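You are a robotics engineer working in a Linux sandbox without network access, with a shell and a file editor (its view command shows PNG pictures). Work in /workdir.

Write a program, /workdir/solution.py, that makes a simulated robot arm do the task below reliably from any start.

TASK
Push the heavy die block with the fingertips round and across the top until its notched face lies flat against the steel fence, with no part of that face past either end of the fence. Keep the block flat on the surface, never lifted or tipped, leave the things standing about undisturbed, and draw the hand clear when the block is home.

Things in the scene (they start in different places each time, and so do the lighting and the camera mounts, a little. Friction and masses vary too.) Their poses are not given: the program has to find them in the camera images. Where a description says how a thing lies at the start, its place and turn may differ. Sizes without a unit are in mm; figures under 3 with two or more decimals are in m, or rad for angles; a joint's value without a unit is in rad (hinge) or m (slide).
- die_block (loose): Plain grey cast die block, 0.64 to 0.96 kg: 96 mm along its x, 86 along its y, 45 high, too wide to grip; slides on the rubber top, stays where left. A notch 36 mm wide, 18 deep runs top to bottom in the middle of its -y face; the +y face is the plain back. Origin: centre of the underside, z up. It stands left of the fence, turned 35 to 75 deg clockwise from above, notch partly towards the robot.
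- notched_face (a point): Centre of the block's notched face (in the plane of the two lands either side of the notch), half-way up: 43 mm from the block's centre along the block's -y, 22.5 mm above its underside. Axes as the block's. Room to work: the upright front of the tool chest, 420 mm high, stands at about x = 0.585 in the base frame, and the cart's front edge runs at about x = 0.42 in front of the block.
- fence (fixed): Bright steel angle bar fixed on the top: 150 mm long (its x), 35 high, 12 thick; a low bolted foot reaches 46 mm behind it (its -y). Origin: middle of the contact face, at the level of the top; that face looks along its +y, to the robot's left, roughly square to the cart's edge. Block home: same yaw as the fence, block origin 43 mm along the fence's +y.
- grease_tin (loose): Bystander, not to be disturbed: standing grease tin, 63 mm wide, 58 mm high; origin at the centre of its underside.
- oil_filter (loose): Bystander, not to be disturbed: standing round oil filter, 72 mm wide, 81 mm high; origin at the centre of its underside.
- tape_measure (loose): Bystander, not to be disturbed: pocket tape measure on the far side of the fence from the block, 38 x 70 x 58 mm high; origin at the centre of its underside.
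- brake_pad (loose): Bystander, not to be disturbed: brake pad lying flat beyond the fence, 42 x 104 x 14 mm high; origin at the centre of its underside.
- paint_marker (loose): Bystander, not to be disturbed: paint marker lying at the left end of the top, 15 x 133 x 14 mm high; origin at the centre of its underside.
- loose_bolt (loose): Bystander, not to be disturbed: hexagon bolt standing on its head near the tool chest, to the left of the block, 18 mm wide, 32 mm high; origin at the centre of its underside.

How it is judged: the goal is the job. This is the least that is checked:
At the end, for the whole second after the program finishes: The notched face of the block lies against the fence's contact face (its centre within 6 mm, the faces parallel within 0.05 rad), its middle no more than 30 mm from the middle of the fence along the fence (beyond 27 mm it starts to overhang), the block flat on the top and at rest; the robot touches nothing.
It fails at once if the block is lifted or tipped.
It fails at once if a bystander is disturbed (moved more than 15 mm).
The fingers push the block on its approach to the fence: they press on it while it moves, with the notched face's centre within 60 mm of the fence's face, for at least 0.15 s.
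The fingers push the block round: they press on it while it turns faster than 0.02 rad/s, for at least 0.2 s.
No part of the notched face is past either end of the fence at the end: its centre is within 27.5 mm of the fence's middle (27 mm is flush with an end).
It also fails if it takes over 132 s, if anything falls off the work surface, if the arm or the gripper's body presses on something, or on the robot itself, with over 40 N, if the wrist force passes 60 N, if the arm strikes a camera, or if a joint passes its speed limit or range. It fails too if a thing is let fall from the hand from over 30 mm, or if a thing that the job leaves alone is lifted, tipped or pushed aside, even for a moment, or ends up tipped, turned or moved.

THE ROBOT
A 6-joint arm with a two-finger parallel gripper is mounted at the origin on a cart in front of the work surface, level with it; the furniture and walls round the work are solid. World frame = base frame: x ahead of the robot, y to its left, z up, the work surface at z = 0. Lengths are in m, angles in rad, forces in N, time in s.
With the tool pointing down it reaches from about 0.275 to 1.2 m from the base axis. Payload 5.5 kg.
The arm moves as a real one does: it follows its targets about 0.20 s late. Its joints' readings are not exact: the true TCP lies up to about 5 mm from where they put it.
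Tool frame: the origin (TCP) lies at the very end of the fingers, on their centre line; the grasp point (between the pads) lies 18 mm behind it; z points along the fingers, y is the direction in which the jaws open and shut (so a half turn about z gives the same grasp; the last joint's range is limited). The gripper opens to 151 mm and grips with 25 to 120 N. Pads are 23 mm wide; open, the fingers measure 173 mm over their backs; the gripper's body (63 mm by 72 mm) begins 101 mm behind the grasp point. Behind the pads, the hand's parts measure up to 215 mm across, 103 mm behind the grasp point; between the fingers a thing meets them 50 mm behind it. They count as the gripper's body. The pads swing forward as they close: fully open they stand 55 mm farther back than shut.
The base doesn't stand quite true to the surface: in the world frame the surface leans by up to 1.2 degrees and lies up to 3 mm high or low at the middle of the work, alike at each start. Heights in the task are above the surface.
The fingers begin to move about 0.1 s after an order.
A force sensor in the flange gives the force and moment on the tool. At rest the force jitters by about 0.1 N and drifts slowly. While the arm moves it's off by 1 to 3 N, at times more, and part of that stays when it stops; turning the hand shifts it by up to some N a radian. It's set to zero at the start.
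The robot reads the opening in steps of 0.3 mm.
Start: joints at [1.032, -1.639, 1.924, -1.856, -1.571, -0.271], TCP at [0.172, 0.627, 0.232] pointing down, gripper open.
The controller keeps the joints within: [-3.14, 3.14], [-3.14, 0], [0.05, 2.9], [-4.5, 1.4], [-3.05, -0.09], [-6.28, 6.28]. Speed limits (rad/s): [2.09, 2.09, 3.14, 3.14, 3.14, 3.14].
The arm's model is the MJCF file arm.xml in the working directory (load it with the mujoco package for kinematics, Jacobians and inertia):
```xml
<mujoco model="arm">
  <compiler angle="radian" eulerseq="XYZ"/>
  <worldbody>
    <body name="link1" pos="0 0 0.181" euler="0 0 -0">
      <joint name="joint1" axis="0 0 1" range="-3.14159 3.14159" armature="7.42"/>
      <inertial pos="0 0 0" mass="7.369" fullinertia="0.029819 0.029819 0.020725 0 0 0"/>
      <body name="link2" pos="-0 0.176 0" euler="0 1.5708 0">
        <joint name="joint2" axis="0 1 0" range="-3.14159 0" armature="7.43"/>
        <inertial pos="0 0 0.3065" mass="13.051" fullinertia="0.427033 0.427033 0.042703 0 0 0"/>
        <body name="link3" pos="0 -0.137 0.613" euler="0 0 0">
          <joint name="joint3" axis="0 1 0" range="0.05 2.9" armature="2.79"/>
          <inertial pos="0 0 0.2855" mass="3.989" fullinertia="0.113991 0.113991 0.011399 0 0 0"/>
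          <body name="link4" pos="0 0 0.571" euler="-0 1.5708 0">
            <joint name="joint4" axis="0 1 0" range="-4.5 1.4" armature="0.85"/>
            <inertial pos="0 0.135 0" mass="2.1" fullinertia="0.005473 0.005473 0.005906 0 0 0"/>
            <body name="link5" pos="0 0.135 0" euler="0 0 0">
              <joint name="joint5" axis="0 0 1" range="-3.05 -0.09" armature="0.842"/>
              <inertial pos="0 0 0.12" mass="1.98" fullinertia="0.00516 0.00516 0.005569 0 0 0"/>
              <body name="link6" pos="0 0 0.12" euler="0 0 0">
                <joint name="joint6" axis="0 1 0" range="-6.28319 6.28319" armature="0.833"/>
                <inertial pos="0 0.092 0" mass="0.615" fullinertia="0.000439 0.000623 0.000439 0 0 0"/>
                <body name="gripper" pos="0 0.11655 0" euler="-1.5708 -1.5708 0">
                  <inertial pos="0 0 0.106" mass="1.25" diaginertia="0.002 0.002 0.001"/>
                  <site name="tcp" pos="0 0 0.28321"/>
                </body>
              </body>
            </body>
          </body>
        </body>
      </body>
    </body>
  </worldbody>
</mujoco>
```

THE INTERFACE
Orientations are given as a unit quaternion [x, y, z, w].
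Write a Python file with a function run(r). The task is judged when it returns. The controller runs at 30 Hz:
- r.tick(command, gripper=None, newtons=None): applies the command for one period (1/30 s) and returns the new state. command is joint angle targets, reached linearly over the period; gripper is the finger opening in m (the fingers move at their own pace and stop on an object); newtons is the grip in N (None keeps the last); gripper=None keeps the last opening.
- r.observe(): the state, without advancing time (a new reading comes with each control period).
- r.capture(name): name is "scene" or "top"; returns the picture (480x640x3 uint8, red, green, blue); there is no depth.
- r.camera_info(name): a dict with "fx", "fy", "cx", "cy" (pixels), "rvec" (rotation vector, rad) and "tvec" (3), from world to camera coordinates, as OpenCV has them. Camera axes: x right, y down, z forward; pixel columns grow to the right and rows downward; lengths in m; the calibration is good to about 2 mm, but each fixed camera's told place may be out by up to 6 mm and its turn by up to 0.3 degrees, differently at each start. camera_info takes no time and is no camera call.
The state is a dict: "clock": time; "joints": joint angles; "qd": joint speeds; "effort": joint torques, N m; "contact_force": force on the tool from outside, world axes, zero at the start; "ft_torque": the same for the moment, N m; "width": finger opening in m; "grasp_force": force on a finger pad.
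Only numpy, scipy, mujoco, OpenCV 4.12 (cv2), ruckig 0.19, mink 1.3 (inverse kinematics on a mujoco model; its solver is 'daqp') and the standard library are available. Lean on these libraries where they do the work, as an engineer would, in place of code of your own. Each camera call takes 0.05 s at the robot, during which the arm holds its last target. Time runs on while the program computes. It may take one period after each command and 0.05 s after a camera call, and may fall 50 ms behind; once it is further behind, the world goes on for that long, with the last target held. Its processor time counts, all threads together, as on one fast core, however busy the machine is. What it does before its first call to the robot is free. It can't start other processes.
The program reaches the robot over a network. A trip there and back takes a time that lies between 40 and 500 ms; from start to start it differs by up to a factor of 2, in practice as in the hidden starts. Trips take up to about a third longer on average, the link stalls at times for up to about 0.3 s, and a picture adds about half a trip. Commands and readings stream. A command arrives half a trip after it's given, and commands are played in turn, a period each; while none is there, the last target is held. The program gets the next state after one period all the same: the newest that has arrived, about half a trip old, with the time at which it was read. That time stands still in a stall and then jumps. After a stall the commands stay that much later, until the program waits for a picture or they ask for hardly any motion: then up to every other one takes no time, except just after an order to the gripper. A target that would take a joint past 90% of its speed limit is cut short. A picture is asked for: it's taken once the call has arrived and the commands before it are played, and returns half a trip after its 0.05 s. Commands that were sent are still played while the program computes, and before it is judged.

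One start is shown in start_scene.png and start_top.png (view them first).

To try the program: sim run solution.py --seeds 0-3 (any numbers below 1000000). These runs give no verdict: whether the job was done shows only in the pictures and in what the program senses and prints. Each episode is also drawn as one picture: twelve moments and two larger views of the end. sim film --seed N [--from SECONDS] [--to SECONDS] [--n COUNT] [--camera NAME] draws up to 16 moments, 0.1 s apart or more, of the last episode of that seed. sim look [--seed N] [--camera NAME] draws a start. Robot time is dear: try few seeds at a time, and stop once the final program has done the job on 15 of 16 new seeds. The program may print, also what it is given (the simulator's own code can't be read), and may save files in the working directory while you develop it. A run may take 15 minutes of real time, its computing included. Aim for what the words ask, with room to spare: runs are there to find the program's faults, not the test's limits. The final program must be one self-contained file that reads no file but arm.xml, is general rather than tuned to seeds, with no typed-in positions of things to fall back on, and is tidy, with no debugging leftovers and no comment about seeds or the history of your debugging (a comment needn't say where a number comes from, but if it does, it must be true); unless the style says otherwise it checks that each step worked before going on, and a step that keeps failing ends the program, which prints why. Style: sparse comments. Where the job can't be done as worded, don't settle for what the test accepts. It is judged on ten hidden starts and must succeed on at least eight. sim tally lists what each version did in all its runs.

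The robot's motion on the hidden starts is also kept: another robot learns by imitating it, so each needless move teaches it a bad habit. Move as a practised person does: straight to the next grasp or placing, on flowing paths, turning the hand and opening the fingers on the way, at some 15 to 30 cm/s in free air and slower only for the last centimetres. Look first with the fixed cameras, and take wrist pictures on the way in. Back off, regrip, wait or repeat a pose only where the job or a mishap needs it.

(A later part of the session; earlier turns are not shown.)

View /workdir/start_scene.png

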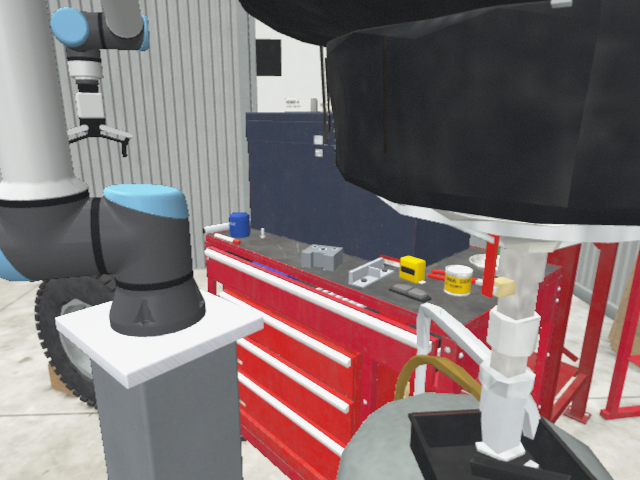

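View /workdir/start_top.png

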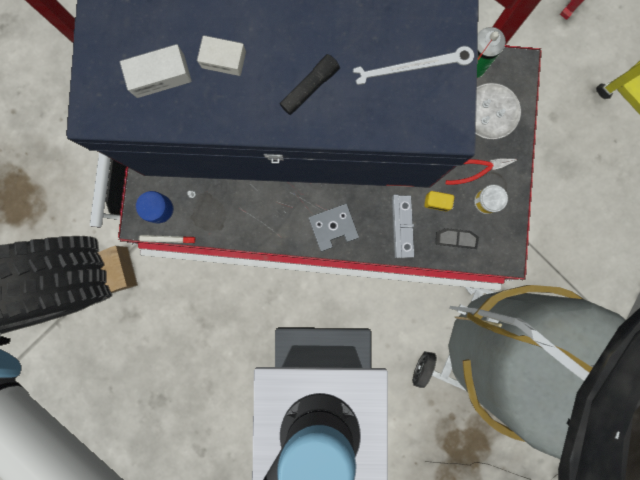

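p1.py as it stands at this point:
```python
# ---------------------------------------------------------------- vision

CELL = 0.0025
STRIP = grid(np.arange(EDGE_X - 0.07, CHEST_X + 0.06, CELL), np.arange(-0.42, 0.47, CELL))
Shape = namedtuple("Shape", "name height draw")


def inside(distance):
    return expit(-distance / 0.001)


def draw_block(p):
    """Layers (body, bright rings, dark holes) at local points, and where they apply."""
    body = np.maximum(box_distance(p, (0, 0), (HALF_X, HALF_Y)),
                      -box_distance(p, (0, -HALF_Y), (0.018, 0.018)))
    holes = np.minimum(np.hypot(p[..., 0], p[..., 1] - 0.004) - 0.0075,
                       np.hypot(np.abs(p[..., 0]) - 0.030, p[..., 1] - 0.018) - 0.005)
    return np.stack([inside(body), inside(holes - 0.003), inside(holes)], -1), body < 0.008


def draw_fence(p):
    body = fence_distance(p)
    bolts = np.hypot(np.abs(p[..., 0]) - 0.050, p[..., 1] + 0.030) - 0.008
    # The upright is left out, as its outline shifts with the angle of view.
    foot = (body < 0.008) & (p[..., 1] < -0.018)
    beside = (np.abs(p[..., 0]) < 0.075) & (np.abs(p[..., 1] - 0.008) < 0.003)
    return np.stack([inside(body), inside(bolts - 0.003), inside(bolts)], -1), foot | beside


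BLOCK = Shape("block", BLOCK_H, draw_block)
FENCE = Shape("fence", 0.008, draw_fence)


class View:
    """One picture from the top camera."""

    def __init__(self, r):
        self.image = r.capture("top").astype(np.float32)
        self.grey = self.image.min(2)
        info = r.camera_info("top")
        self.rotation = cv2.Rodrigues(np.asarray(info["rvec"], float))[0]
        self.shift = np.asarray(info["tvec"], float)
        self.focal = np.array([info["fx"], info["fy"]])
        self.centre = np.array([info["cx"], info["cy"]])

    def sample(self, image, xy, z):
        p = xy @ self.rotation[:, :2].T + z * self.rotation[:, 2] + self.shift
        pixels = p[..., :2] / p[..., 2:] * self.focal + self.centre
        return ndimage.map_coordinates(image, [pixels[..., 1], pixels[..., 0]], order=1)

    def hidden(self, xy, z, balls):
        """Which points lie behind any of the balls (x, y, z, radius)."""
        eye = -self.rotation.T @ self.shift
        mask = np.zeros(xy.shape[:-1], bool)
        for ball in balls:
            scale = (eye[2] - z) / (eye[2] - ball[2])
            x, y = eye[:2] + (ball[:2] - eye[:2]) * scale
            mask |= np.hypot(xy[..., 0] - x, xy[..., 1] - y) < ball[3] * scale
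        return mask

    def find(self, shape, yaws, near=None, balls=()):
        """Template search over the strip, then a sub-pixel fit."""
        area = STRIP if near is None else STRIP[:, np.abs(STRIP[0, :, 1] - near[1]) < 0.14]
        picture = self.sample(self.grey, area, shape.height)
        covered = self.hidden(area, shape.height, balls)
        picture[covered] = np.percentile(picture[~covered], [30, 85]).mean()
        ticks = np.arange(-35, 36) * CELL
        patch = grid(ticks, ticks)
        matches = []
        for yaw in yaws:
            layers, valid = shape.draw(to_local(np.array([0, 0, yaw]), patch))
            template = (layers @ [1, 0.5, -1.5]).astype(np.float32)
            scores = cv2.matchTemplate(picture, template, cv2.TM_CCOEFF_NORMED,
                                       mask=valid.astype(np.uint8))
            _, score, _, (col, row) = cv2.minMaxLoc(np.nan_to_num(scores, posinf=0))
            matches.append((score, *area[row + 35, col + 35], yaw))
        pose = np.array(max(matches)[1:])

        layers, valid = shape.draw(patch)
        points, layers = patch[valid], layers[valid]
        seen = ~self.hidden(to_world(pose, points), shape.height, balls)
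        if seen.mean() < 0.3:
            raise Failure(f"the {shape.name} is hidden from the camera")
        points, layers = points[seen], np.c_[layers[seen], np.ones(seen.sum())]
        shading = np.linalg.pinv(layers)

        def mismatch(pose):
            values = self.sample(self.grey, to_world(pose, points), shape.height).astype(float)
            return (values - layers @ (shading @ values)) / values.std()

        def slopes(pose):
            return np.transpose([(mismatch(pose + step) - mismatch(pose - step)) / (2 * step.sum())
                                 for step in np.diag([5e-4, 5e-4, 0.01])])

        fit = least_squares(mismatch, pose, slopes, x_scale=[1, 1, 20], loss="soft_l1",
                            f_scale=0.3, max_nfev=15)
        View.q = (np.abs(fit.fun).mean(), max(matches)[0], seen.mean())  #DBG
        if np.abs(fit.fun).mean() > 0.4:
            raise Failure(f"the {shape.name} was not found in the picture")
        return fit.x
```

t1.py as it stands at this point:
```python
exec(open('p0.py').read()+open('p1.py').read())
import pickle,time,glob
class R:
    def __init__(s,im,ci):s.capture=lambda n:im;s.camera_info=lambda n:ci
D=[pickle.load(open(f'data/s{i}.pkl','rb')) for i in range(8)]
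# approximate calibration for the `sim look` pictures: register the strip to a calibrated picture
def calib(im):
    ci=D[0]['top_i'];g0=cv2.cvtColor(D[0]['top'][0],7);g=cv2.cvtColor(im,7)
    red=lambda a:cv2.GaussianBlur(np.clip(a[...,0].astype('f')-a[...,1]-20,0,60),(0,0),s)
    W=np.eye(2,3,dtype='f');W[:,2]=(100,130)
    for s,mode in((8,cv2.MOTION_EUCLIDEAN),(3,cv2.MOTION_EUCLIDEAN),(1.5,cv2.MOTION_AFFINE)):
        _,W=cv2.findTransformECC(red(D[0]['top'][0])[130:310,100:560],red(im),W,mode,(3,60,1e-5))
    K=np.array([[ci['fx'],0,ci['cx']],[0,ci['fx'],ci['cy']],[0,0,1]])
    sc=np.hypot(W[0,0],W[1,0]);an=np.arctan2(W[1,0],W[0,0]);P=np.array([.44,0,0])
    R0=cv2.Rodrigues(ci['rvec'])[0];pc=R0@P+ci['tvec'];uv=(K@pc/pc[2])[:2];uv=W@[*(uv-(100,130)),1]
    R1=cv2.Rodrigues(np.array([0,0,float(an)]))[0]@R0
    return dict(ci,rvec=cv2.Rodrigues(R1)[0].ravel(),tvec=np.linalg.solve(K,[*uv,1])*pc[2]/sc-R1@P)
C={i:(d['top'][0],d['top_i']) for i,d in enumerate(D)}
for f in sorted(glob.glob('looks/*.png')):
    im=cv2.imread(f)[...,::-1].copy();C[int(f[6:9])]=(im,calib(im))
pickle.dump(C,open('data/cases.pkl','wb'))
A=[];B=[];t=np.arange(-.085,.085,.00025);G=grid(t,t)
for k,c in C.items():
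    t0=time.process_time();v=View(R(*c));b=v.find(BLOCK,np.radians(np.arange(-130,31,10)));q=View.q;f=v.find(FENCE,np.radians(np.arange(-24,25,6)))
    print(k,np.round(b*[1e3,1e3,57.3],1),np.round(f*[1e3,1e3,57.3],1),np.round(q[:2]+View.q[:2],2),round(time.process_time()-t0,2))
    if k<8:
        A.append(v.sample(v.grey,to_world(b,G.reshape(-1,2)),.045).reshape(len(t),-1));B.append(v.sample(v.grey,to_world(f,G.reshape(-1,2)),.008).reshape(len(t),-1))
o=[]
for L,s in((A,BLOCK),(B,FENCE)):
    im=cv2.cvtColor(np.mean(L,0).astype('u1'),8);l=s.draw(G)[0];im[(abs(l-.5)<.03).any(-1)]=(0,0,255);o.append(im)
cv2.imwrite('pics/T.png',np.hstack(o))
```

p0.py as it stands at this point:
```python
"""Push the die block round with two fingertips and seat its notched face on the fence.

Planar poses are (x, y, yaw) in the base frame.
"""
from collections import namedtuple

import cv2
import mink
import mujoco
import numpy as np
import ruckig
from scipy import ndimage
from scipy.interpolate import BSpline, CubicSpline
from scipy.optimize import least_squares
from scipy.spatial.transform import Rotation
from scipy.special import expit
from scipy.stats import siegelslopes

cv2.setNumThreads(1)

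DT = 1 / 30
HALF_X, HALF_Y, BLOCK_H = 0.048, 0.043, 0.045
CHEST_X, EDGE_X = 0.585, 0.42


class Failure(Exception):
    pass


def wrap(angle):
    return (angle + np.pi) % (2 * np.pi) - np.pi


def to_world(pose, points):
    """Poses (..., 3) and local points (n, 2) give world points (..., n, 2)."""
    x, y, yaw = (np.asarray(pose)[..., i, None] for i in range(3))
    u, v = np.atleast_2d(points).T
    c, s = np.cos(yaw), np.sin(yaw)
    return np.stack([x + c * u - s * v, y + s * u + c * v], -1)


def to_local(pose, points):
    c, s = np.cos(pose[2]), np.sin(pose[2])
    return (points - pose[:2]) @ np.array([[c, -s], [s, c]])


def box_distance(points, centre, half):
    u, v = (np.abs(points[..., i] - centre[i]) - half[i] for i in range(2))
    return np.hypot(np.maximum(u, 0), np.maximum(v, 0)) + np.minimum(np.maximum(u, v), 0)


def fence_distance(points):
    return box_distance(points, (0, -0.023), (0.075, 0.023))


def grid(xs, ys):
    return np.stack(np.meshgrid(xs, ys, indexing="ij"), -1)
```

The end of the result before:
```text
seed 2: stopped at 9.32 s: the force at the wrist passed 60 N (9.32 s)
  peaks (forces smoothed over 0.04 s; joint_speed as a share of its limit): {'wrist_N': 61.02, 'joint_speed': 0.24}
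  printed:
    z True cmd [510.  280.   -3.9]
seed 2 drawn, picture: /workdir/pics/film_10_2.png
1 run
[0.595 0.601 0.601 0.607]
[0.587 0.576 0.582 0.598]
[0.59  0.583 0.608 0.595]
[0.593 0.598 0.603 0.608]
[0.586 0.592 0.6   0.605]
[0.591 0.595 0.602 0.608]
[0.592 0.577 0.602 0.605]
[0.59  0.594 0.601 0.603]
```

```bash
cd /workdir; cat p0.py p1.py lib.py lib2.py - > e3.py <<'E'
def run(r):
    v=View(r);b=v.find(BLOCK,np.radians(np.arange(-130,31,10)));f=v.find(FENCE,np.radians(np.arange(-24,25,6)))
    U=np.array([1e3,1e3,57.3]);print(b*U,f*U)
    a=A(r);R=tool(0,(-.3,0));pics=[]
    a.go([.48,.28,.14],R,2,0.0);a.go([.47,-.12,.07],R,2)
    def probe(dv,R,name,sp=.0012,thr=2):
        a.wait(.6);f0=a.s['contact_force'].copy();L=[];p=fk(a.q)[0]
        def st(s):
            L.append(np.r_[fk(a.q)[0]*1e3,fk(s['joints'])[0]*1e3,s['contact_force']-f0]);return np.linalg.norm(L[-1][6:])>thr
        hit=a.go(p+dv,R,np.linalg.norm(dv)/sp,stop=st,lin=True)
        print(name,hit,'cmd',fk(a.q)[0]*1e3,f0);n=len(L)
        a.go(p,R,1,stop=lambda s:st(s) and False,lin=True);print(np.array(L)[max(n-15,0):n+22:3])
    a.go([.47,-.12,.009],R,1);probe(np.array([0,0,-.02]),R,'z');a.go([.47,-.1,.08],R,.7)
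    def look(b):
        a.wait(.3);p,R=fk(a.q);v=View(r);pics.append((v.image.astype('u1'),r.camera_info('top'),a.q.copy(),b));pickle.dump(pics,open('data/e3.pkl','wb'))
        balls=[np.r_[p-R[:,2]*h,rad] for h,rad in((.07,.04),(.11,.04),(.15,.04),(.2,.045),(.25,.045),(.3,.05),(.35,.05),(.4,.06))]
        m=v.find(BLOCK,b[2]+np.radians(np.arange(-20,21,10)),b,balls);print('  exp',b*U,'got',m*U,np.array(View.q)*100,'F',a.s['contact_force']);return m
    def stroke(b,face,h,off,segs):
        def hand(b,back=0,z=.014):
            psi=b[2]+face;return np.r_[to_world([b[0],b[1],psi],[off,h+.0115+back])[0],z],tool(psi)
        a.go(*hand(b,.02,.08),2,.032);a.go(*hand(b,.014),1);a.go(*hand(b),.6);print('F',a.s['contact_force'])
        b=b.copy()
        for ln,al,k in segs:
            for i in range(int(ln/.001)):
                psi=b[2]+face+np.radians(al);b+=.001*np.array([np.sin(psi),-np.cos(psi),k]);a.q=ik(*hand(b),a.q);a.s=r.tick(a.q)
            print('F',a.s['contact_force']);m=look(b.copy())
        return m,hand,b
    m,hand,b=stroke(b,np.pi/2,.048,-.008,[(.018,-28,18)]*3)
    a.go(*hand(b,.015),.4);a.go(*hand(b,.02,.08),.7)
    m,hand,b=stroke(m,0,.043,-.011,[(.03,0,12),((f[2]-m[2]-.36)/8,0,8),(.05,0,0),(.04,15,0),(.03,-10,0)])
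    gap=to_local(f,m[:2])[1]-.043;n=np.array([np.sin(f[2]),-np.cos(f[2]),0]);R=tool(f[2])
    a.go(fk(a.q)[0]+n*(gap-.015),R,2);m=look(np.r_[m[:2]+n[:2]*(gap-.015),f[2]])
    gap=to_local(f,m[:2])[1]-.043;print('gap',gap*1e3,'expect contact at',(fk(a.q)[0]+n*gap)*1e3)
    a.go(fk(a.q)[0]+n*(gap-.003),R,1);probe(n*.008,R,'fence',thr=7);m=look(m);print(to_local(f,m[:2])*1e3)
E
sim run e3.py --seeds 2
python - <<'E'
import pickle,cv2,numpy as np
P=pickle.load(open('data/e3.pkl','rb'));L=[p[0][140:340,170:470,::-1] for p in P];L+=[L[0]*0]*(12-len(L))
cv2.imwrite('pics/T.png',cv2.resize(np.vstack([np.hstack(L[i:i+3]) for i in range(0,12,3)]),None,fx=2,fy=2))
E
```

View /workdir/pics/T.png

```text
seed 2: ran (44.22 s, 0.18 s of it while the program computed)
  peaks (forces smoothed over 0.04 s; joint_speed as a share of its limit): {'wrist_N': 17.64, 'joint_speed': 0.42}
  printed:
    [500.9 165.5 -93.4] [ 508.3 -185.1   -9.5]
    z True cmd [ 470.  -120.     4.5] [-0.1  0.9  0.4]
    [[ 470.  -120.     5.1  470.  -120.     5.7    0.1   -0.8    0.2]
     [ 470.  -120.     5.   470.  -120.     5.5   -0.    -0.8    0.1]
     [ 470.  -120.     4.8  470.  -120.     5.4   -0.2   -0.9    0.2]
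     [ 470.  -120.     4.7  470.  -120.     5.4   -0.    -0.8    0.1]
     [ 470.  -120.     4.6  470.  -120.     5.2   -0.3   -0.7    0.9]
     [ 470.  -120.     4.7  470.  -120.     5.1   -1.    -0.5    2. ]
     [ 470.  -120.     5.1  470.  -120.     5.1   -1.4   -0.     3. ]
     [ 470.  -120.     5.6  470.1 -120.1    5.    -3.8    1.3    7.7]
     [ 470.  -120.     6.   470.1 -120.1    4.9   -5.6    2.9   10.7]
     [ 470.  -120.     6.5  470.2 -120.1    4.9   -7.3    3.3   13.4]
     [ 470.  -120.     6.9  470.1 -120.1    5.    -4.9    2.     8.8]
     [ 470.  -120.     7.4  470.  -120.     5.3   -0.6   -0.8    0.4]
     [ 470.  -120.     7.8  470.  -120.     5.6   -0.3   -0.8    0.2]]
    F [-0.6  1.1  0.4]
    F [0.9 1.2 1.2]
      exp [494.  148.9 -74.9] got [497.7 154.1 -76.1] [14.7 89.2 88. ] F [ 0.3  1.8 -0.3]
    F [-0.5  3.   0.7]
      exp [492.7 131.  -56.3] got [496.8 138.6 -58.5] [14.7 88.9 90.8] F [ 0.   3.  -0.5]
    F [ 0.4  4.8 -0.5]
      exp [497.2 113.7 -37.7] got [501.4 122.1 -38.3] [13.7 92.2 92.2] F [-0.3  4.3  0.7]
    F [-0.4 -0.4  0.7]
    F [ 0.8  2.7 -0.1]
      exp [487.2  95.9 -17.7] got [492.  100.6 -18.9] [14.6 87.7 85.1] F [0.3 1.1 0.9]
    F [0.6 3.3 2.9]
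      exp [483.1  79.4  -9.9] got [488.1  84.4 -10.7] [14.6 87.5 84.2] F [0.9 2.9 3.5]
    F [1.3 3.9 4. ]
      exp [474.5  30.1  -9.9] got [479.9  35.2 -10.3] [12.6 88.3 83.9] F [0.4 2.7 4.5]
    F [-0.3  2.7  3.5]
      exp [478.1  -9.7  -9.9] got [482.8  -3.6 -10.3] [12.9 85.9 83.1] F [-0.3  3.6  3.1]
    F [0.6 3.8 3.6]
      exp [467.9 -37.9  -9.9] got [473.9 -32.8  -9.7] [12.9 85.7 82.7] F [1.5 3.2 3.3]
      exp [ 459.6 -118.2   -9.5] got [ 460.3 -118.5   -9.3] [12.8 85.8 80.5] F [0.3 3.4 3.9]
    gap 14.74257086645786 expect contact at [449.7 -82.3  14. ]
    fence True cmd [449.6 -82.7  14. ] [1.  4.1 3.7]
    [[449.7 -82.1  14.  450.3 -81.4  14.3  -0.1   0.9   0.9]
     [449.7 -82.2  14.  450.2 -81.4  14.3  -0.2   2.1   1.8]
     [449.7 -82.3  14.  450.3 -81.5  14.3  -0.2   3.1   2.4]
     [449.7 -82.5  14.  450.3 -81.5  14.3  -0.3   4.3   3. ]
     [449.7 -82.6  14.  450.3 -81.6  14.3  -0.4   5.8   3.4]
     [449.7 -82.5  14.  450.3 -81.6  14.3  -0.8   6.2   4.6]
     [449.7 -82.2  14.  450.3 -81.6  14.2  -0.7   7.1   4.8]
     [449.8 -81.9  14.  450.3 -81.7  14.2  -1.1   8.9   6.1]
     [449.8 -81.5  14.  450.3 -81.7  14.2  -1.3   9.5   6.5]
     [449.9 -81.2  14.  450.3 -81.8  14.3  -1.2  10.4   6.9]
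     [449.9 -80.9  14.  450.3 -81.7  14.2  -1.2  10.1   6.7]
     [450.  -80.5  14.  450.3 -81.7  14.2  -1.2   7.8   5.4]
     [450.  -80.2  14.  450.3 -81.5  14.2  -0.9   4.7   3.5]]
      exp [ 460.3 -118.5   -9.3] got [ 458.5 -132.    -8.6] [30.8 68.9 82.4] F [-0.3  0.1  0.9]
    [-57.9  44.2]
seed 2 drawn, picture: /workdir/pics/film_11_2.png
1 run
```

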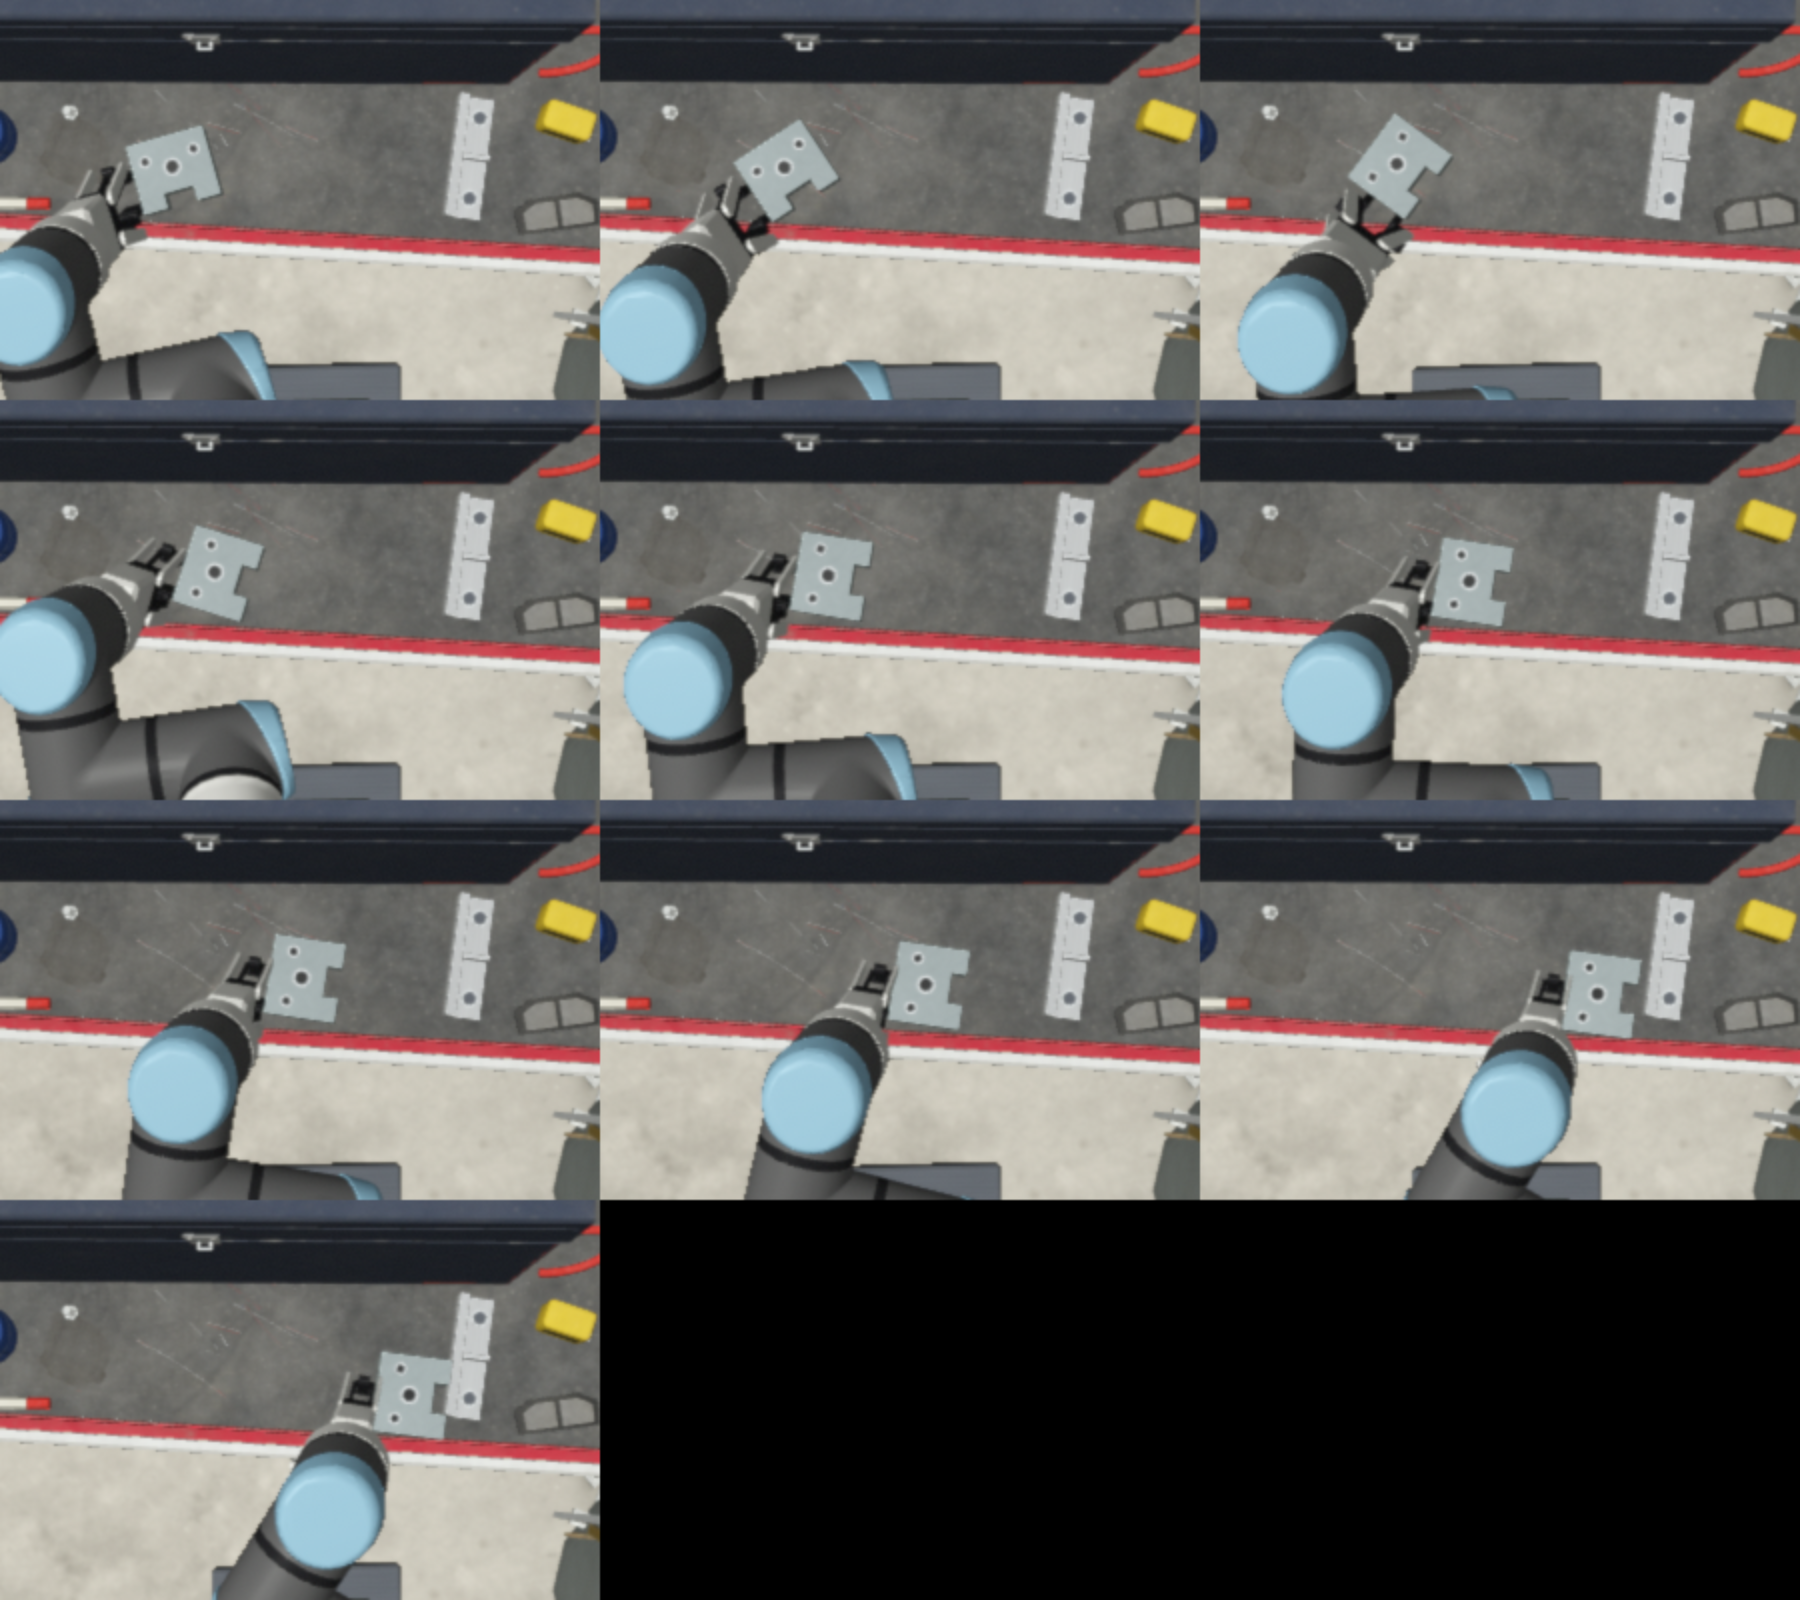

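```bash
cd /workdir; cat p0.py p1.py lib.py lib2.py - > e4.py <<'E'
def run(r):
    a=A(r);R=tool(np.pi/2,(-.35,0))
    a.go([.48,.28,.14],R,2,0.0);a.go([.56,.03,.08],R,1.5);p=np.array([.566,.03,.07]);a.go(p,R,.5);a.wait(.8);f0=a.s['contact_force'].copy()
    hit=a.go(p+[.04,0,0],R,25,stop=lambda s:s['contact_force'][0]-f0[0]<-2.5,lin=True)
    print(hit,'finger edge x',fk(a.s['joints'])[0][0]*1e3+11);a.go(p,R,.6,lin=True)
E
sim run e4.py --seeds 2
cat > p2.py <<'E'
class Bench:
    """The fence, the cart's edge and the bystanders, as distances."""

    def __init__(self, view, block, fence):
        self.fence = fence
        xs, ys = STRIP[:, 0, 0], STRIP[0, :, 1]
        rgb = np.stack([view.sample(view.image[..., i], STRIP, 0.01) for i in range(3)], -1)
        rim = (rgb[..., 0] > 1.4 * rgb[..., 1]) & (np.abs(xs - EDGE_X) < 0.05)[:, None]
        columns = np.flatnonzero(rim.any(0))[::4]
        if len(columns) < 20:
            raise Failure("the cart's edge was not found in the picture")
        self.edge = tuple(siegelslopes((rim * xs[:, None]).max(0)[columns], ys[columns]))

        free = (self.edge_distance(STRIP) > 0.006) & (STRIP[..., 0] < CHEST_X)
        free &= fence_distance(to_local(fence, STRIP)) > 0.007
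        for z in (0, BLOCK_H):
            seen_at = view.eye[:2] + (STRIP - view.eye[:2]) * (view.eye[2] - z) / (view.eye[2] - 0.01)
            free &= box_distance(to_local(block, seen_at), (0, 0), (HALF_X, HALF_Y)) > 0.005
        mat = np.median(rgb[free], axis=0)
        odd = free & (np.abs(rgb / mat - 1).max(-1) > 0.25)
        odd = ndimage.binary_fill_holes(ndimage.binary_closing(odd, np.ones((3, 3))))
        things = ndimage.binary_opening(odd, np.ones((4, 4)))
        depth = ndimage.distance_transform_edt(things) * CELL
        # Anything wider than the bolt and the marker is taken to reach up to the knuckles.
        tall = ndimage.binary_propagation(depth > 0.017, mask=things)
        self.any_map = ndimage.distance_transform_edt(~things) * CELL - depth
        self.tall_map = ndimage.distance_transform_edt(~tall) * CELL

    def edge_distance(self, xy):
        return xy[..., 0] - np.polyval(self.edge, xy[..., 1])

    def thing_distance(self, xy, tall=False):
        cells = np.moveaxis((xy - STRIP[0, 0]) / CELL, -1, 0)
        return ndimage.map_coordinates(self.tall_map if tall else self.any_map, cells,
                                       order=1, mode="nearest")

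    def errors(self, block):
        """Of the notched face: offset along the fence, gap to it, and turn from it."""
        face = to_local(self.fence, to_world(block, [0, -HALF_Y])[..., 0, :])
        return face[..., 0], face[..., 1], wrap(block[..., 2] - self.fence[2])


# ---------------------------------------------------------------- planning
# Two fingertips on one face carry the block along with the hand as long as the force it needs
# passes between them and lies in their friction cone. Strokes are optimised within those bounds.
# Hand frame: origin at the TCP, x along the face, y away from the block.

FINGER_T, PAD_W = 0.011, 0.023
FRICTION_RADIUS = 0.053
FRICTION_ANGLE = np.radians(29)
STANDOFF = 0.014
KNOTS, STEPS = 4, 18
TOLERANCE = 0.004

Hold = namedtuple("Hold", "name turn depth opening offsets lean longest")
BACK = Hold("back", 0, HALF_Y, 0.034, (-0.010, 0.010), (-0.27, 0.10), 0.6)
BACK_TIP = Hold("back corner", 0, HALF_Y, 0.002, (-0.027, -0.015), (-0.27, 0.10), 0.045)
NEAR = Hold("near side", np.pi / 2, HALF_X, 0.034, (-0.007, 0.007), (-0.15, 0.15), 0.2)
NEAR_TIP = Hold("near corner", np.pi / 2, HALF_X, 0.002, (-0.023, -0.012), (-0.15, 0.15), 0.055)
FAR = Hold("far side", -np.pi / 2, HALF_X, 0.034, (-0.007, 0.007), (0.27, 0.06), 0.08)
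FRONT = Hold("notched face", np.pi, HALF_Y, 0.054, (-0.002, 0.002), (0, 0.22), 0.06)
SEQUENCES = [(BACK,), (NEAR, BACK), (NEAR_TIP, BACK), (BACK_TIP, BACK), (FRONT, BACK),
             (FAR, BACK), (FAR, NEAR, BACK), (FRONT, NEAR, BACK), (NEAR, BACK_TIP, BACK),
             (FRONT, BACK_TIP, BACK), (BACK_TIP, NEAR, BACK)]
Stroke = namedtuple("Stroke", "hold offset poses params")


def outline(half_x, half_y, nx, ny):
    points = grid(np.linspace(-1, 1, nx), np.linspace(-1, 1, ny)).reshape(-1, 2)
    return points[np.abs(points).max(1) == 1] * [half_x, half_y]


CORNERS, RIM = outline(HALF_X, HALF_Y, 2, 2), outline(HALF_X, HALF_Y, 6, 6)


def hand_pose(block, hold, offset, standoff=0.0):
    yaw = block[..., 2] + hold.turn
    away = hold.depth + PAD_W / 2 + standoff
    c, s = np.cos(yaw), np.sin(yaw)
    return np.stack([block[..., 0] + c * offset - s * away,
                     block[..., 1] + s * offset + c * away, yaw], -1)


@cache
def hand_outline(hold):
    half, lean = hold.opening / 2 + FINGER_T, np.array(hold.lean)
    return (outline(half + 0.002, PAD_W / 2 + 0.001, 5, 2) + 0.008 * lean,
            outline(half + 0.022, 0.023, 4, 2) + 0.06 * lean, 0.39 * lean)


def hand_room(bench, hand, hold):
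    """Clearances of the hand beyond the wanted margins; negative is too close."""
    tips, knuckles, wrist = (to_world(hand, points) for points in hand_outline(hold))
    return np.stack([bench.thing_distance(tips).min(-1) - 0.013,
                     fence_distance(to_local(bench.fence, tips)).min(-1) - 0.013,
                     bench.thing_distance(knuckles, tall=True).min(-1) - 0.015,
                     CHEST_X - 0.002 - knuckles[..., 0].max(-1),
                     CHEST_X - 0.065 - wrist[..., 0, 0]], -1)


def block_room(bench, block):
    corners = to_world(block, CORNERS)
    askew = np.minimum(np.abs(bench.errors(block)[2]) / 0.3, 1)
    return np.stack([bench.thing_distance(to_world(block, RIM)).min(-1) - 0.007,
                     to_local(bench.fence, corners)[..., 1].min(-1) - 0.010 * askew,
                     bench.edge_distance(corners).min(-1) + 0.003,
                     CHEST_X - corners[..., 0].max(-1)], -1)


STEP_SHARE = np.diff(np.linspace(0, 1, STEPS + 1) ** 1.7)
KNOT_WEIGHTS = np.array([np.interp(np.linspace(0, KNOTS - 1, STEPS), range(KNOTS), row)
                         for row in np.eye(KNOTS)])


def slide(start, hold, params):
    """Quasi-static block paths for rows of (length, offset, force angles, force points)."""
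    steps = params[:, :1] * hold.longest * STEP_SHARE
    offset = np.mean(hold.offsets) + params[:, 1:2] * np.ptp(hold.offsets) / 2
    angle = params[:, 2:2 + KNOTS] @ KNOT_WEIGHTS * FRICTION_ANGLE
    point = offset + params[:, 2 + KNOTS:] @ KNOT_WEIGHTS * (hold.opening / 2 + FINGER_T - 0.003)
    turns = -steps * (hold.depth * np.sin(angle) + point * np.cos(angle)) / FRICTION_RADIUS ** 2
    heading = start[:, 2:] + turns.cumsum(1) - turns / 2 + hold.turn + angle
    moves = np.stack([steps * np.sin(heading), -steps * np.cos(heading), turns], -1)
    return np.concatenate([start[:, None], moves], 1).cumsum(1), offset


def optimise(bench, block, holds, guess=None):
    """Best strokes for one sequence of holds: (worst violation, cost, strokes)."""
    allowance = np.minimum(block_room(bench, block), 0)
    standoffs = np.r_[STANDOFF, np.zeros(STEPS)]

    def evaluate(rows):
        pose = np.tile(block, (len(rows), 1))
        faults, wishes, strokes = [], [], []
        for hold, params in zip(holds, np.split(rows, len(holds), 1)):
            poses, offset = slide(pose, hold, params)
            pose = poses[:, -1]
            room = np.concatenate([block_room(bench, poses) - allowance,
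                                   hand_room(bench, hand_pose(poses, hold, offset, standoffs), hold)], -1)
            faults.append(np.minimum(room, 0).reshape(len(rows), -1))
            wishes += [params[:, :1] * hold.longest * 3, params[:, 1:2] * 0.2, params[:, 2:] * 0.5]
            strokes.append(Stroke(hold, offset[0, 0], poses[0], params[0]))
        along, gap, turn = bench.errors(pose)
        faults.append(np.c_[2 * np.maximum(np.abs(along) - 0.016, 0), 2 * gap, 0.08 * turn])
        return np.hstack(faults), np.hstack(wishes + [along[:, None] / 0.007]), strokes

    def residuals(rows):
        faults, wishes, _ = evaluate(rows)
        return np.hstack([faults / 0.002, wishes])

    def slopes(x):
        values = residuals(np.vstack([x, x + 1e-4 * np.eye(len(x))]))
        return (values[1:] - values[0]).T / 1e-4

    if guess is None:
        _, gap, turn = bench.errors(block)
        arc = max(abs(turn) / len(holds) * 0.07, 0.02)
        guess = np.concatenate([np.r_[arc / hold.longest, np.full(1 + 2 * KNOTS, -0.7)] for hold in holds[:-1]]
                               + [np.r_[max(gap - arc, 0.03) / BACK.longest, -0.5,
                                        np.tile(np.linspace(-0.4, 0.3, KNOTS), 2)]])
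    low = np.concatenate([np.r_[0 if hold is BACK else 0.018 / hold.longest, -np.ones(1 + 2 * KNOTS)]
                          for hold in holds])
    fit = least_squares(lambda x: residuals(x[None])[0], np.clip(guess, low + 1e-3, 0.999), slopes,
                        bounds=(low, 1), ftol=2e-3, max_nfev=45)
    faults, _, strokes = evaluate(fit.x[None])
    return np.abs(faults).max(), fit.cost, strokes


E
sed -i 's/^from collections import namedtuple/from collections import namedtuple\nfrom functools import cache/' p0.py
python - <<'E'
s=open('p1.py').read()
s=s.replace('        eye = -self.rotation.T @ self.shift\n','').replace('eye[','self.eye[').replace('        self.focal =','        self.eye = -self.rotation.T @ self.shift\n        self.focal =')
open('p1.py','w').write(s)
E
cat > t2.py <<'E'
exec(open('p0.py').read()+open('p1.py').read()+open('p2.py').read())
import pickle,time
class R:
    def __init__(s,im,ci):s.capture=lambda n:im;s.camera_info=lambda n:ci
C=pickle.load(open('data/cases.pkl','rb'));L=[]
for k,c in C.items():
    v=View(R(*c));b=v.find(BLOCK,np.radians(np.arange(-130,31,10)));f=v.find(FENCE,np.radians(np.arange(-24,25,6)))
    B=Bench(v,b,f);t=time.process_time();res=[optimise(B,b,h) for h in SEQUENCES]
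    print(k,' '.join(f'{a*1e3:4.1f}/{c:4.1f}' if a<.009 else '    -    ' for a,c,_ in res),round(time.process_time()-t,2))
    im=np.stack([v.sample(v.image[...,i],STRIP,.01) for i in(2,1,0)],-1).astype('u1');im[(B.any_map>0)&(B.any_map<.004)]=(0,255,0);im[(B.tall_map>0)&(B.tall_map<.004)]=(255,0,255)
    L.append(cv2.putText(cv2.resize(im[::-1,::-1],None,fx=1.25,fy=1.1),str(k),(200,14),0,.5,(0,255,255)))
cv2.imwrite('pics/T.png',np.vstack([np.hstack(L[i:i+4]) for i in range(0,56,4)]))
E
OMP_NUM_THREADS=1 python t2.py
```

View /workdir/pics/T.png

```text
seed 2: ran (22.5 s)
  peaks (forces smoothed over 0.04 s; joint_speed as a share of its limit): {'wrist_N': 11.07, 'joint_speed': 0.62}
  printed:
    True finger edge x 601.1401164045827
seed 2 drawn, picture: /workdir/pics/film_12_2.png
1 run
0     -      5.5/16.2  5.4/13.3     -         -         -         -         -      3.3/ 2.6     -         -     0.65
1     -      2.5/ 1.5  3.0/ 2.0     -         -         -         -         -      2.5/ 1.2     -         -     0.88
2     -      0.0/ 0.6  0.1/ 1.0     -         -      6.8/17.2  0.1/ 0.9  0.0/ 0.9  0.0/ 0.5     -         -     0.93
3  6.7/ 6.8  0.0/ 0.6  0.0/ 0.5  2.2/ 0.9  6.7/ 7.2     -         -      0.1/ 1.2  0.0/ 0.3  7.4/ 8.3  2.2/ 0.9 0.86
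4     -      0.0/ 0.4  0.0/ 0.3     -      2.0/ 2.8  0.2/ 0.6  0.0/ 0.3  0.1/ 0.8  0.0/ 0.3  0.1/ 0.4     -     1.05
5     -      0.1/ 0.7  0.1/ 0.5     -         -      0.1/ 0.6  0.0/ 0.3  0.4/ 1.8  0.2/ 0.4     -         -     0.86
6     -         -         -         -         -      5.3/ 4.8  5.2/ 3.9  0.6/ 2.7     -      0.2/ 1.2     -     0.74
7     -      0.1/ 0.6  0.1/ 0.4     -         -      0.0/ 0.5  0.0/ 0.3  0.2/ 1.5  0.0/ 0.4     -         -     0.95
100     -      1.1/ 1.5  1.2/ 1.5     -         -      0.9/ 0.9  0.9/ 0.6     -      0.1/ 0.6     -         -     0.89
102     -      0.1/ 0.9  0.1/ 0.7  0.0/ 0.4  0.1/ 1.0     -         -      0.2/ 1.7  0.0/ 0.4  0.0/ 0.5  0.0/ 0.5 0.95
103     -      2.6/ 4.3  2.6/ 4.3  3.3/ 1.7     -         -         -      8.2/74.5  0.2/ 0.4     -      3.3/ 1.6 0.63
104     -      0.1/ 0.5     -         -         -      0.1/ 0.9  0.0/ 0.4  0.1/ 0.6  0.1/ 0.6     -         -     0.87
105     -      0.0/ 0.3  0.0/ 0.2     -      0.2/ 0.8  1.6/ 2.5  0.1/ 0.3  0.0/ 0.8  0.1/ 0.2  0.0/ 0.3  0.2/ 0.5 1.18
106     -      0.1/ 0.6  0.1/ 0.5     -         -      0.2/ 1.2  0.1/ 0.5  0.6/ 1.8  0.0/ 0.3  7.2/ 8.7     -     1.06
107  0.0/ 0.1  0.0/ 0.1  0.0/ 0.1  0.0/ 0.0  0.0/ 0.1     -         -      0.1/ 0.2  0.0/ 0.1  0.0/ 0.0  0.0/ 0.1 0.8
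108  0.0/ 0.3  0.0/ 0.2  0.0/ 0.2  0.0/ 0.2  0.0/ 0.3     -         -      0.0/ 0.3  0.0/ 0.1  0.0/ 0.2  0.0/ 0.1 0.97
109     -         -         -         -         -         -         -         -         -         -         -     0.6
110     -      0.0/ 0.4  0.0/ 0.3     -      3.5/ 5.5  0.2/ 1.1  0.0/ 0.4  0.1/ 1.0  0.1/ 0.2  0.1/ 0.4     -     1.06
111  0.0/ 0.2  0.0/ 0.2  0.0/ 0.2  0.0/ 0.1  0.0/ 0.2     -         -      0.1/ 0.4  0.0/ 0.1  0.0/ 0.1  0.0/ 0.1 1.01
112     -      0.1/ 0.5  0.0/ 0.4  0.1/ 1.0  3.4/ 9.6  5.3/ 4.5  5.3/ 3.9  0.7/ 2.0  0.1/ 0.4  0.1/ 0.4  0.0/ 0.1 0.91
113     -         -         -         -         -         -         -         -         -         -         -     0.6
114     -         -         -         -         -      1.2/ 1.1  0.7/ 0.5     -         -         -         -     0.72
115     -      0.1/ 0.8     -         -         -      0.2/ 1.0  0.0/ 0.6  0.2/ 1.6  0.0/ 0.4     -         -     0.91
116     -      0.1/ 0.7  0.3/ 0.9     -         -      0.1/ 1.0  0.0/ 0.5  0.7/ 2.0  0.1/ 0.7     -         -     0.88
117     -      3.8/ 8.2  3.9/ 8.3     -         -         -      2.7/ 1.7  0.3/ 1.6  0.1/ 0.7     -         -     0.81
118     -         -         -         -         -         -         -         -         -         -         -     0.67
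119     -      0.0/ 0.4  0.1/ 0.6     -         -      0.1/ 1.0  0.0/ 0.5  0.1/ 0.5  0.0/ 0.3     -         -     1.09
120     -         -      2.7/ 2.1     -         -         -         -         -         -         -         -     0.77
121     -         -         -         -         -      6.1/ 5.9  5.9/ 4.9     -         -         -         -     0.6
122     -      3.9/ 5.3  4.0/ 5.4     -         -         -         -         -      0.4/ 1.4  0.3/ 1.5     -     0.8
123     -      0.0/ 0.5  0.0/ 0.3  0.2/ 1.0  0.1/ 0.8  2.1/ 1.6  2.1/ 1.0  0.1/ 1.2  0.1/ 0.2  0.0/ 0.3  0.1/ 0.3 1.09
124     -         -         -         -         -      7.2/14.4  7.2/ 7.0     -      0.5/ 1.0     -         -     0.61
125     -      0.3/ 1.0  0.4/ 0.9  7.8/11.7     -         -      7.2/ 7.0     -      0.0/ 0.4  4.0/ 4.1  7.8/11.1 0.72
126     -      0.2/ 0.9  0.3/ 0.8  7.1/ 9.2     -      6.7/ 6.3  6.7/ 6.1     -      0.1/ 0.3  3.4/ 2.9  7.1/ 9.0 0.69
127     -      0.1/ 0.6  0.1/ 0.5  0.1/ 0.7  6.4/ 9.6  8.3/ 9.6  8.3/ 9.1  0.2/ 1.6  0.0/ 0.2  0.3/ 0.6  0.1/ 0.3 0.95
128     -      0.1/ 0.4  0.1/ 0.3  0.3/ 3.3  0.1/ 0.5     -         -      0.2/ 1.2  0.1/ 0.3  0.1/ 0.4  0.0/ 0.1 0.85
129     -      0.1/ 1.0  0.2/ 0.8     -      0.1/ 0.6  0.1/ 0.9  0.1/ 0.4  0.2/ 1.1  0.2/ 0.9  0.0/ 0.3  0.6/ 2.0 0.92
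130     -         -         -         -      1.4/ 1.7  7.7/10.2  7.7/ 8.1  0.1/ 1.3     -      0.1/ 0.6     -     0.77
131     -      0.0/ 0.6  0.0/ 0.5     -         -      2.3/ 5.8  5.8/17.1  5.1/13.0  0.0/ 0.4     -         -     0.89
132     -      0.1/ 0.6  0.1/ 0.5  0.0/ 0.2     -         -         -      0.8/ 2.1  0.1/ 0.2  2.1/ 1.5  0.0/ 0.1 0.95
133     -      0.0/ 0.5  0.1/ 0.3     -         -      0.2/ 1.0  0.1/ 0.4  0.1/ 0.9  0.0/ 0.3  0.1/ 0.8     -     0.89
134     -      0.1/ 0.8  0.1/ 0.7     -         -      0.2/ 1.1  0.0/ 0.4  0.2/ 1.4  0.1/ 0.7  6.5/ 7.0     -     1.0
135     -         -         -         -         -      0.8/ 1.2  0.9/ 0.6  1.9/ 3.6     -      0.1/ 0.9     -     0.83
136     -      0.1/ 0.5  0.0/ 0.4  6.1/31.8  8.4/17.2     -      0.0/ 0.4  0.7/ 1.9  0.0/ 0.2  0.1/ 0.4  3.0/ 1.8 1.01
137     -      0.3/ 0.9  0.2/ 0.7     -         -         -         -         -      0.2/ 0.9  0.2/ 0.7     -     0.74
138     -      0.0/ 0.6  0.2/ 1.2     -         -      0.2/ 1.1  0.1/ 0.5  0.0/ 0.9  0.0/ 0.5     -         -     0.85
139     -      0.0/ 0.3  0.1/ 1.0     -         -      0.1/ 1.0  0.0/ 0.4  0.1/ 0.6  0.1/ 0.5     -         -     1.07
140     -      0.1/ 0.6  0.1/ 0.5     -         -         -         -      2.9/ 6.6  0.1/ 0.3  0.4/ 0.8     -     0.86
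141     -      0.0/ 0.5  0.0/ 0.3  0.1/ 0.4  0.1/ 0.6     -         -      0.3/ 1.2  0.0/ 0.3  0.0/ 0.3  0.0/ 0.2 0.8
142     -         -         -         -         -         -         -         -         -         -         -     0.85
143     -      0.0/ 0.5  0.1/ 0.5     -         -      0.1/ 1.0  0.0/ 0.5  0.1/ 0.8  0.0/ 0.4     -         -     1.01
144  0.0/ 0.3  0.0/ 0.2  0.0/ 0.2  0.0/ 0.2  0.0/ 0.3     -         -      0.1/ 0.3  0.0/ 0.2  0.0/ 0.3  0.0/ 0.2 0.9
145  4.0/ 4.8  0.0/ 0.3  0.0/ 0.2  0.5/ 3.0  0.1/ 0.4  0.1/ 1.0  0.0/ 0.2  0.1/ 0.6  0.0/ 0.1  0.1/ 0.2  0.0/ 0.1 1.16
146     -      0.1/ 0.8  2.6/ 2.7     -         -      0.1/ 0.8  0.0/ 0.5  0.2/ 1.4  0.1/ 0.4     -         -     0.83
147  0.3/ 2.3  0.0/ 0.1  0.0/ 0.0  0.2/ 3.5  2.4/ 0.9     -         -      2.4/ 0.9  0.0/ 0.0  2.4/ 0.8  0.0/ 0.0 1.05
148     -      0.1/ 0.5  0.0/ 0.5     -         -         -      0.0/ 0.6  0.1/ 1.2  0.0/ 0.4  1.1/ 1.6     -     0.9
```

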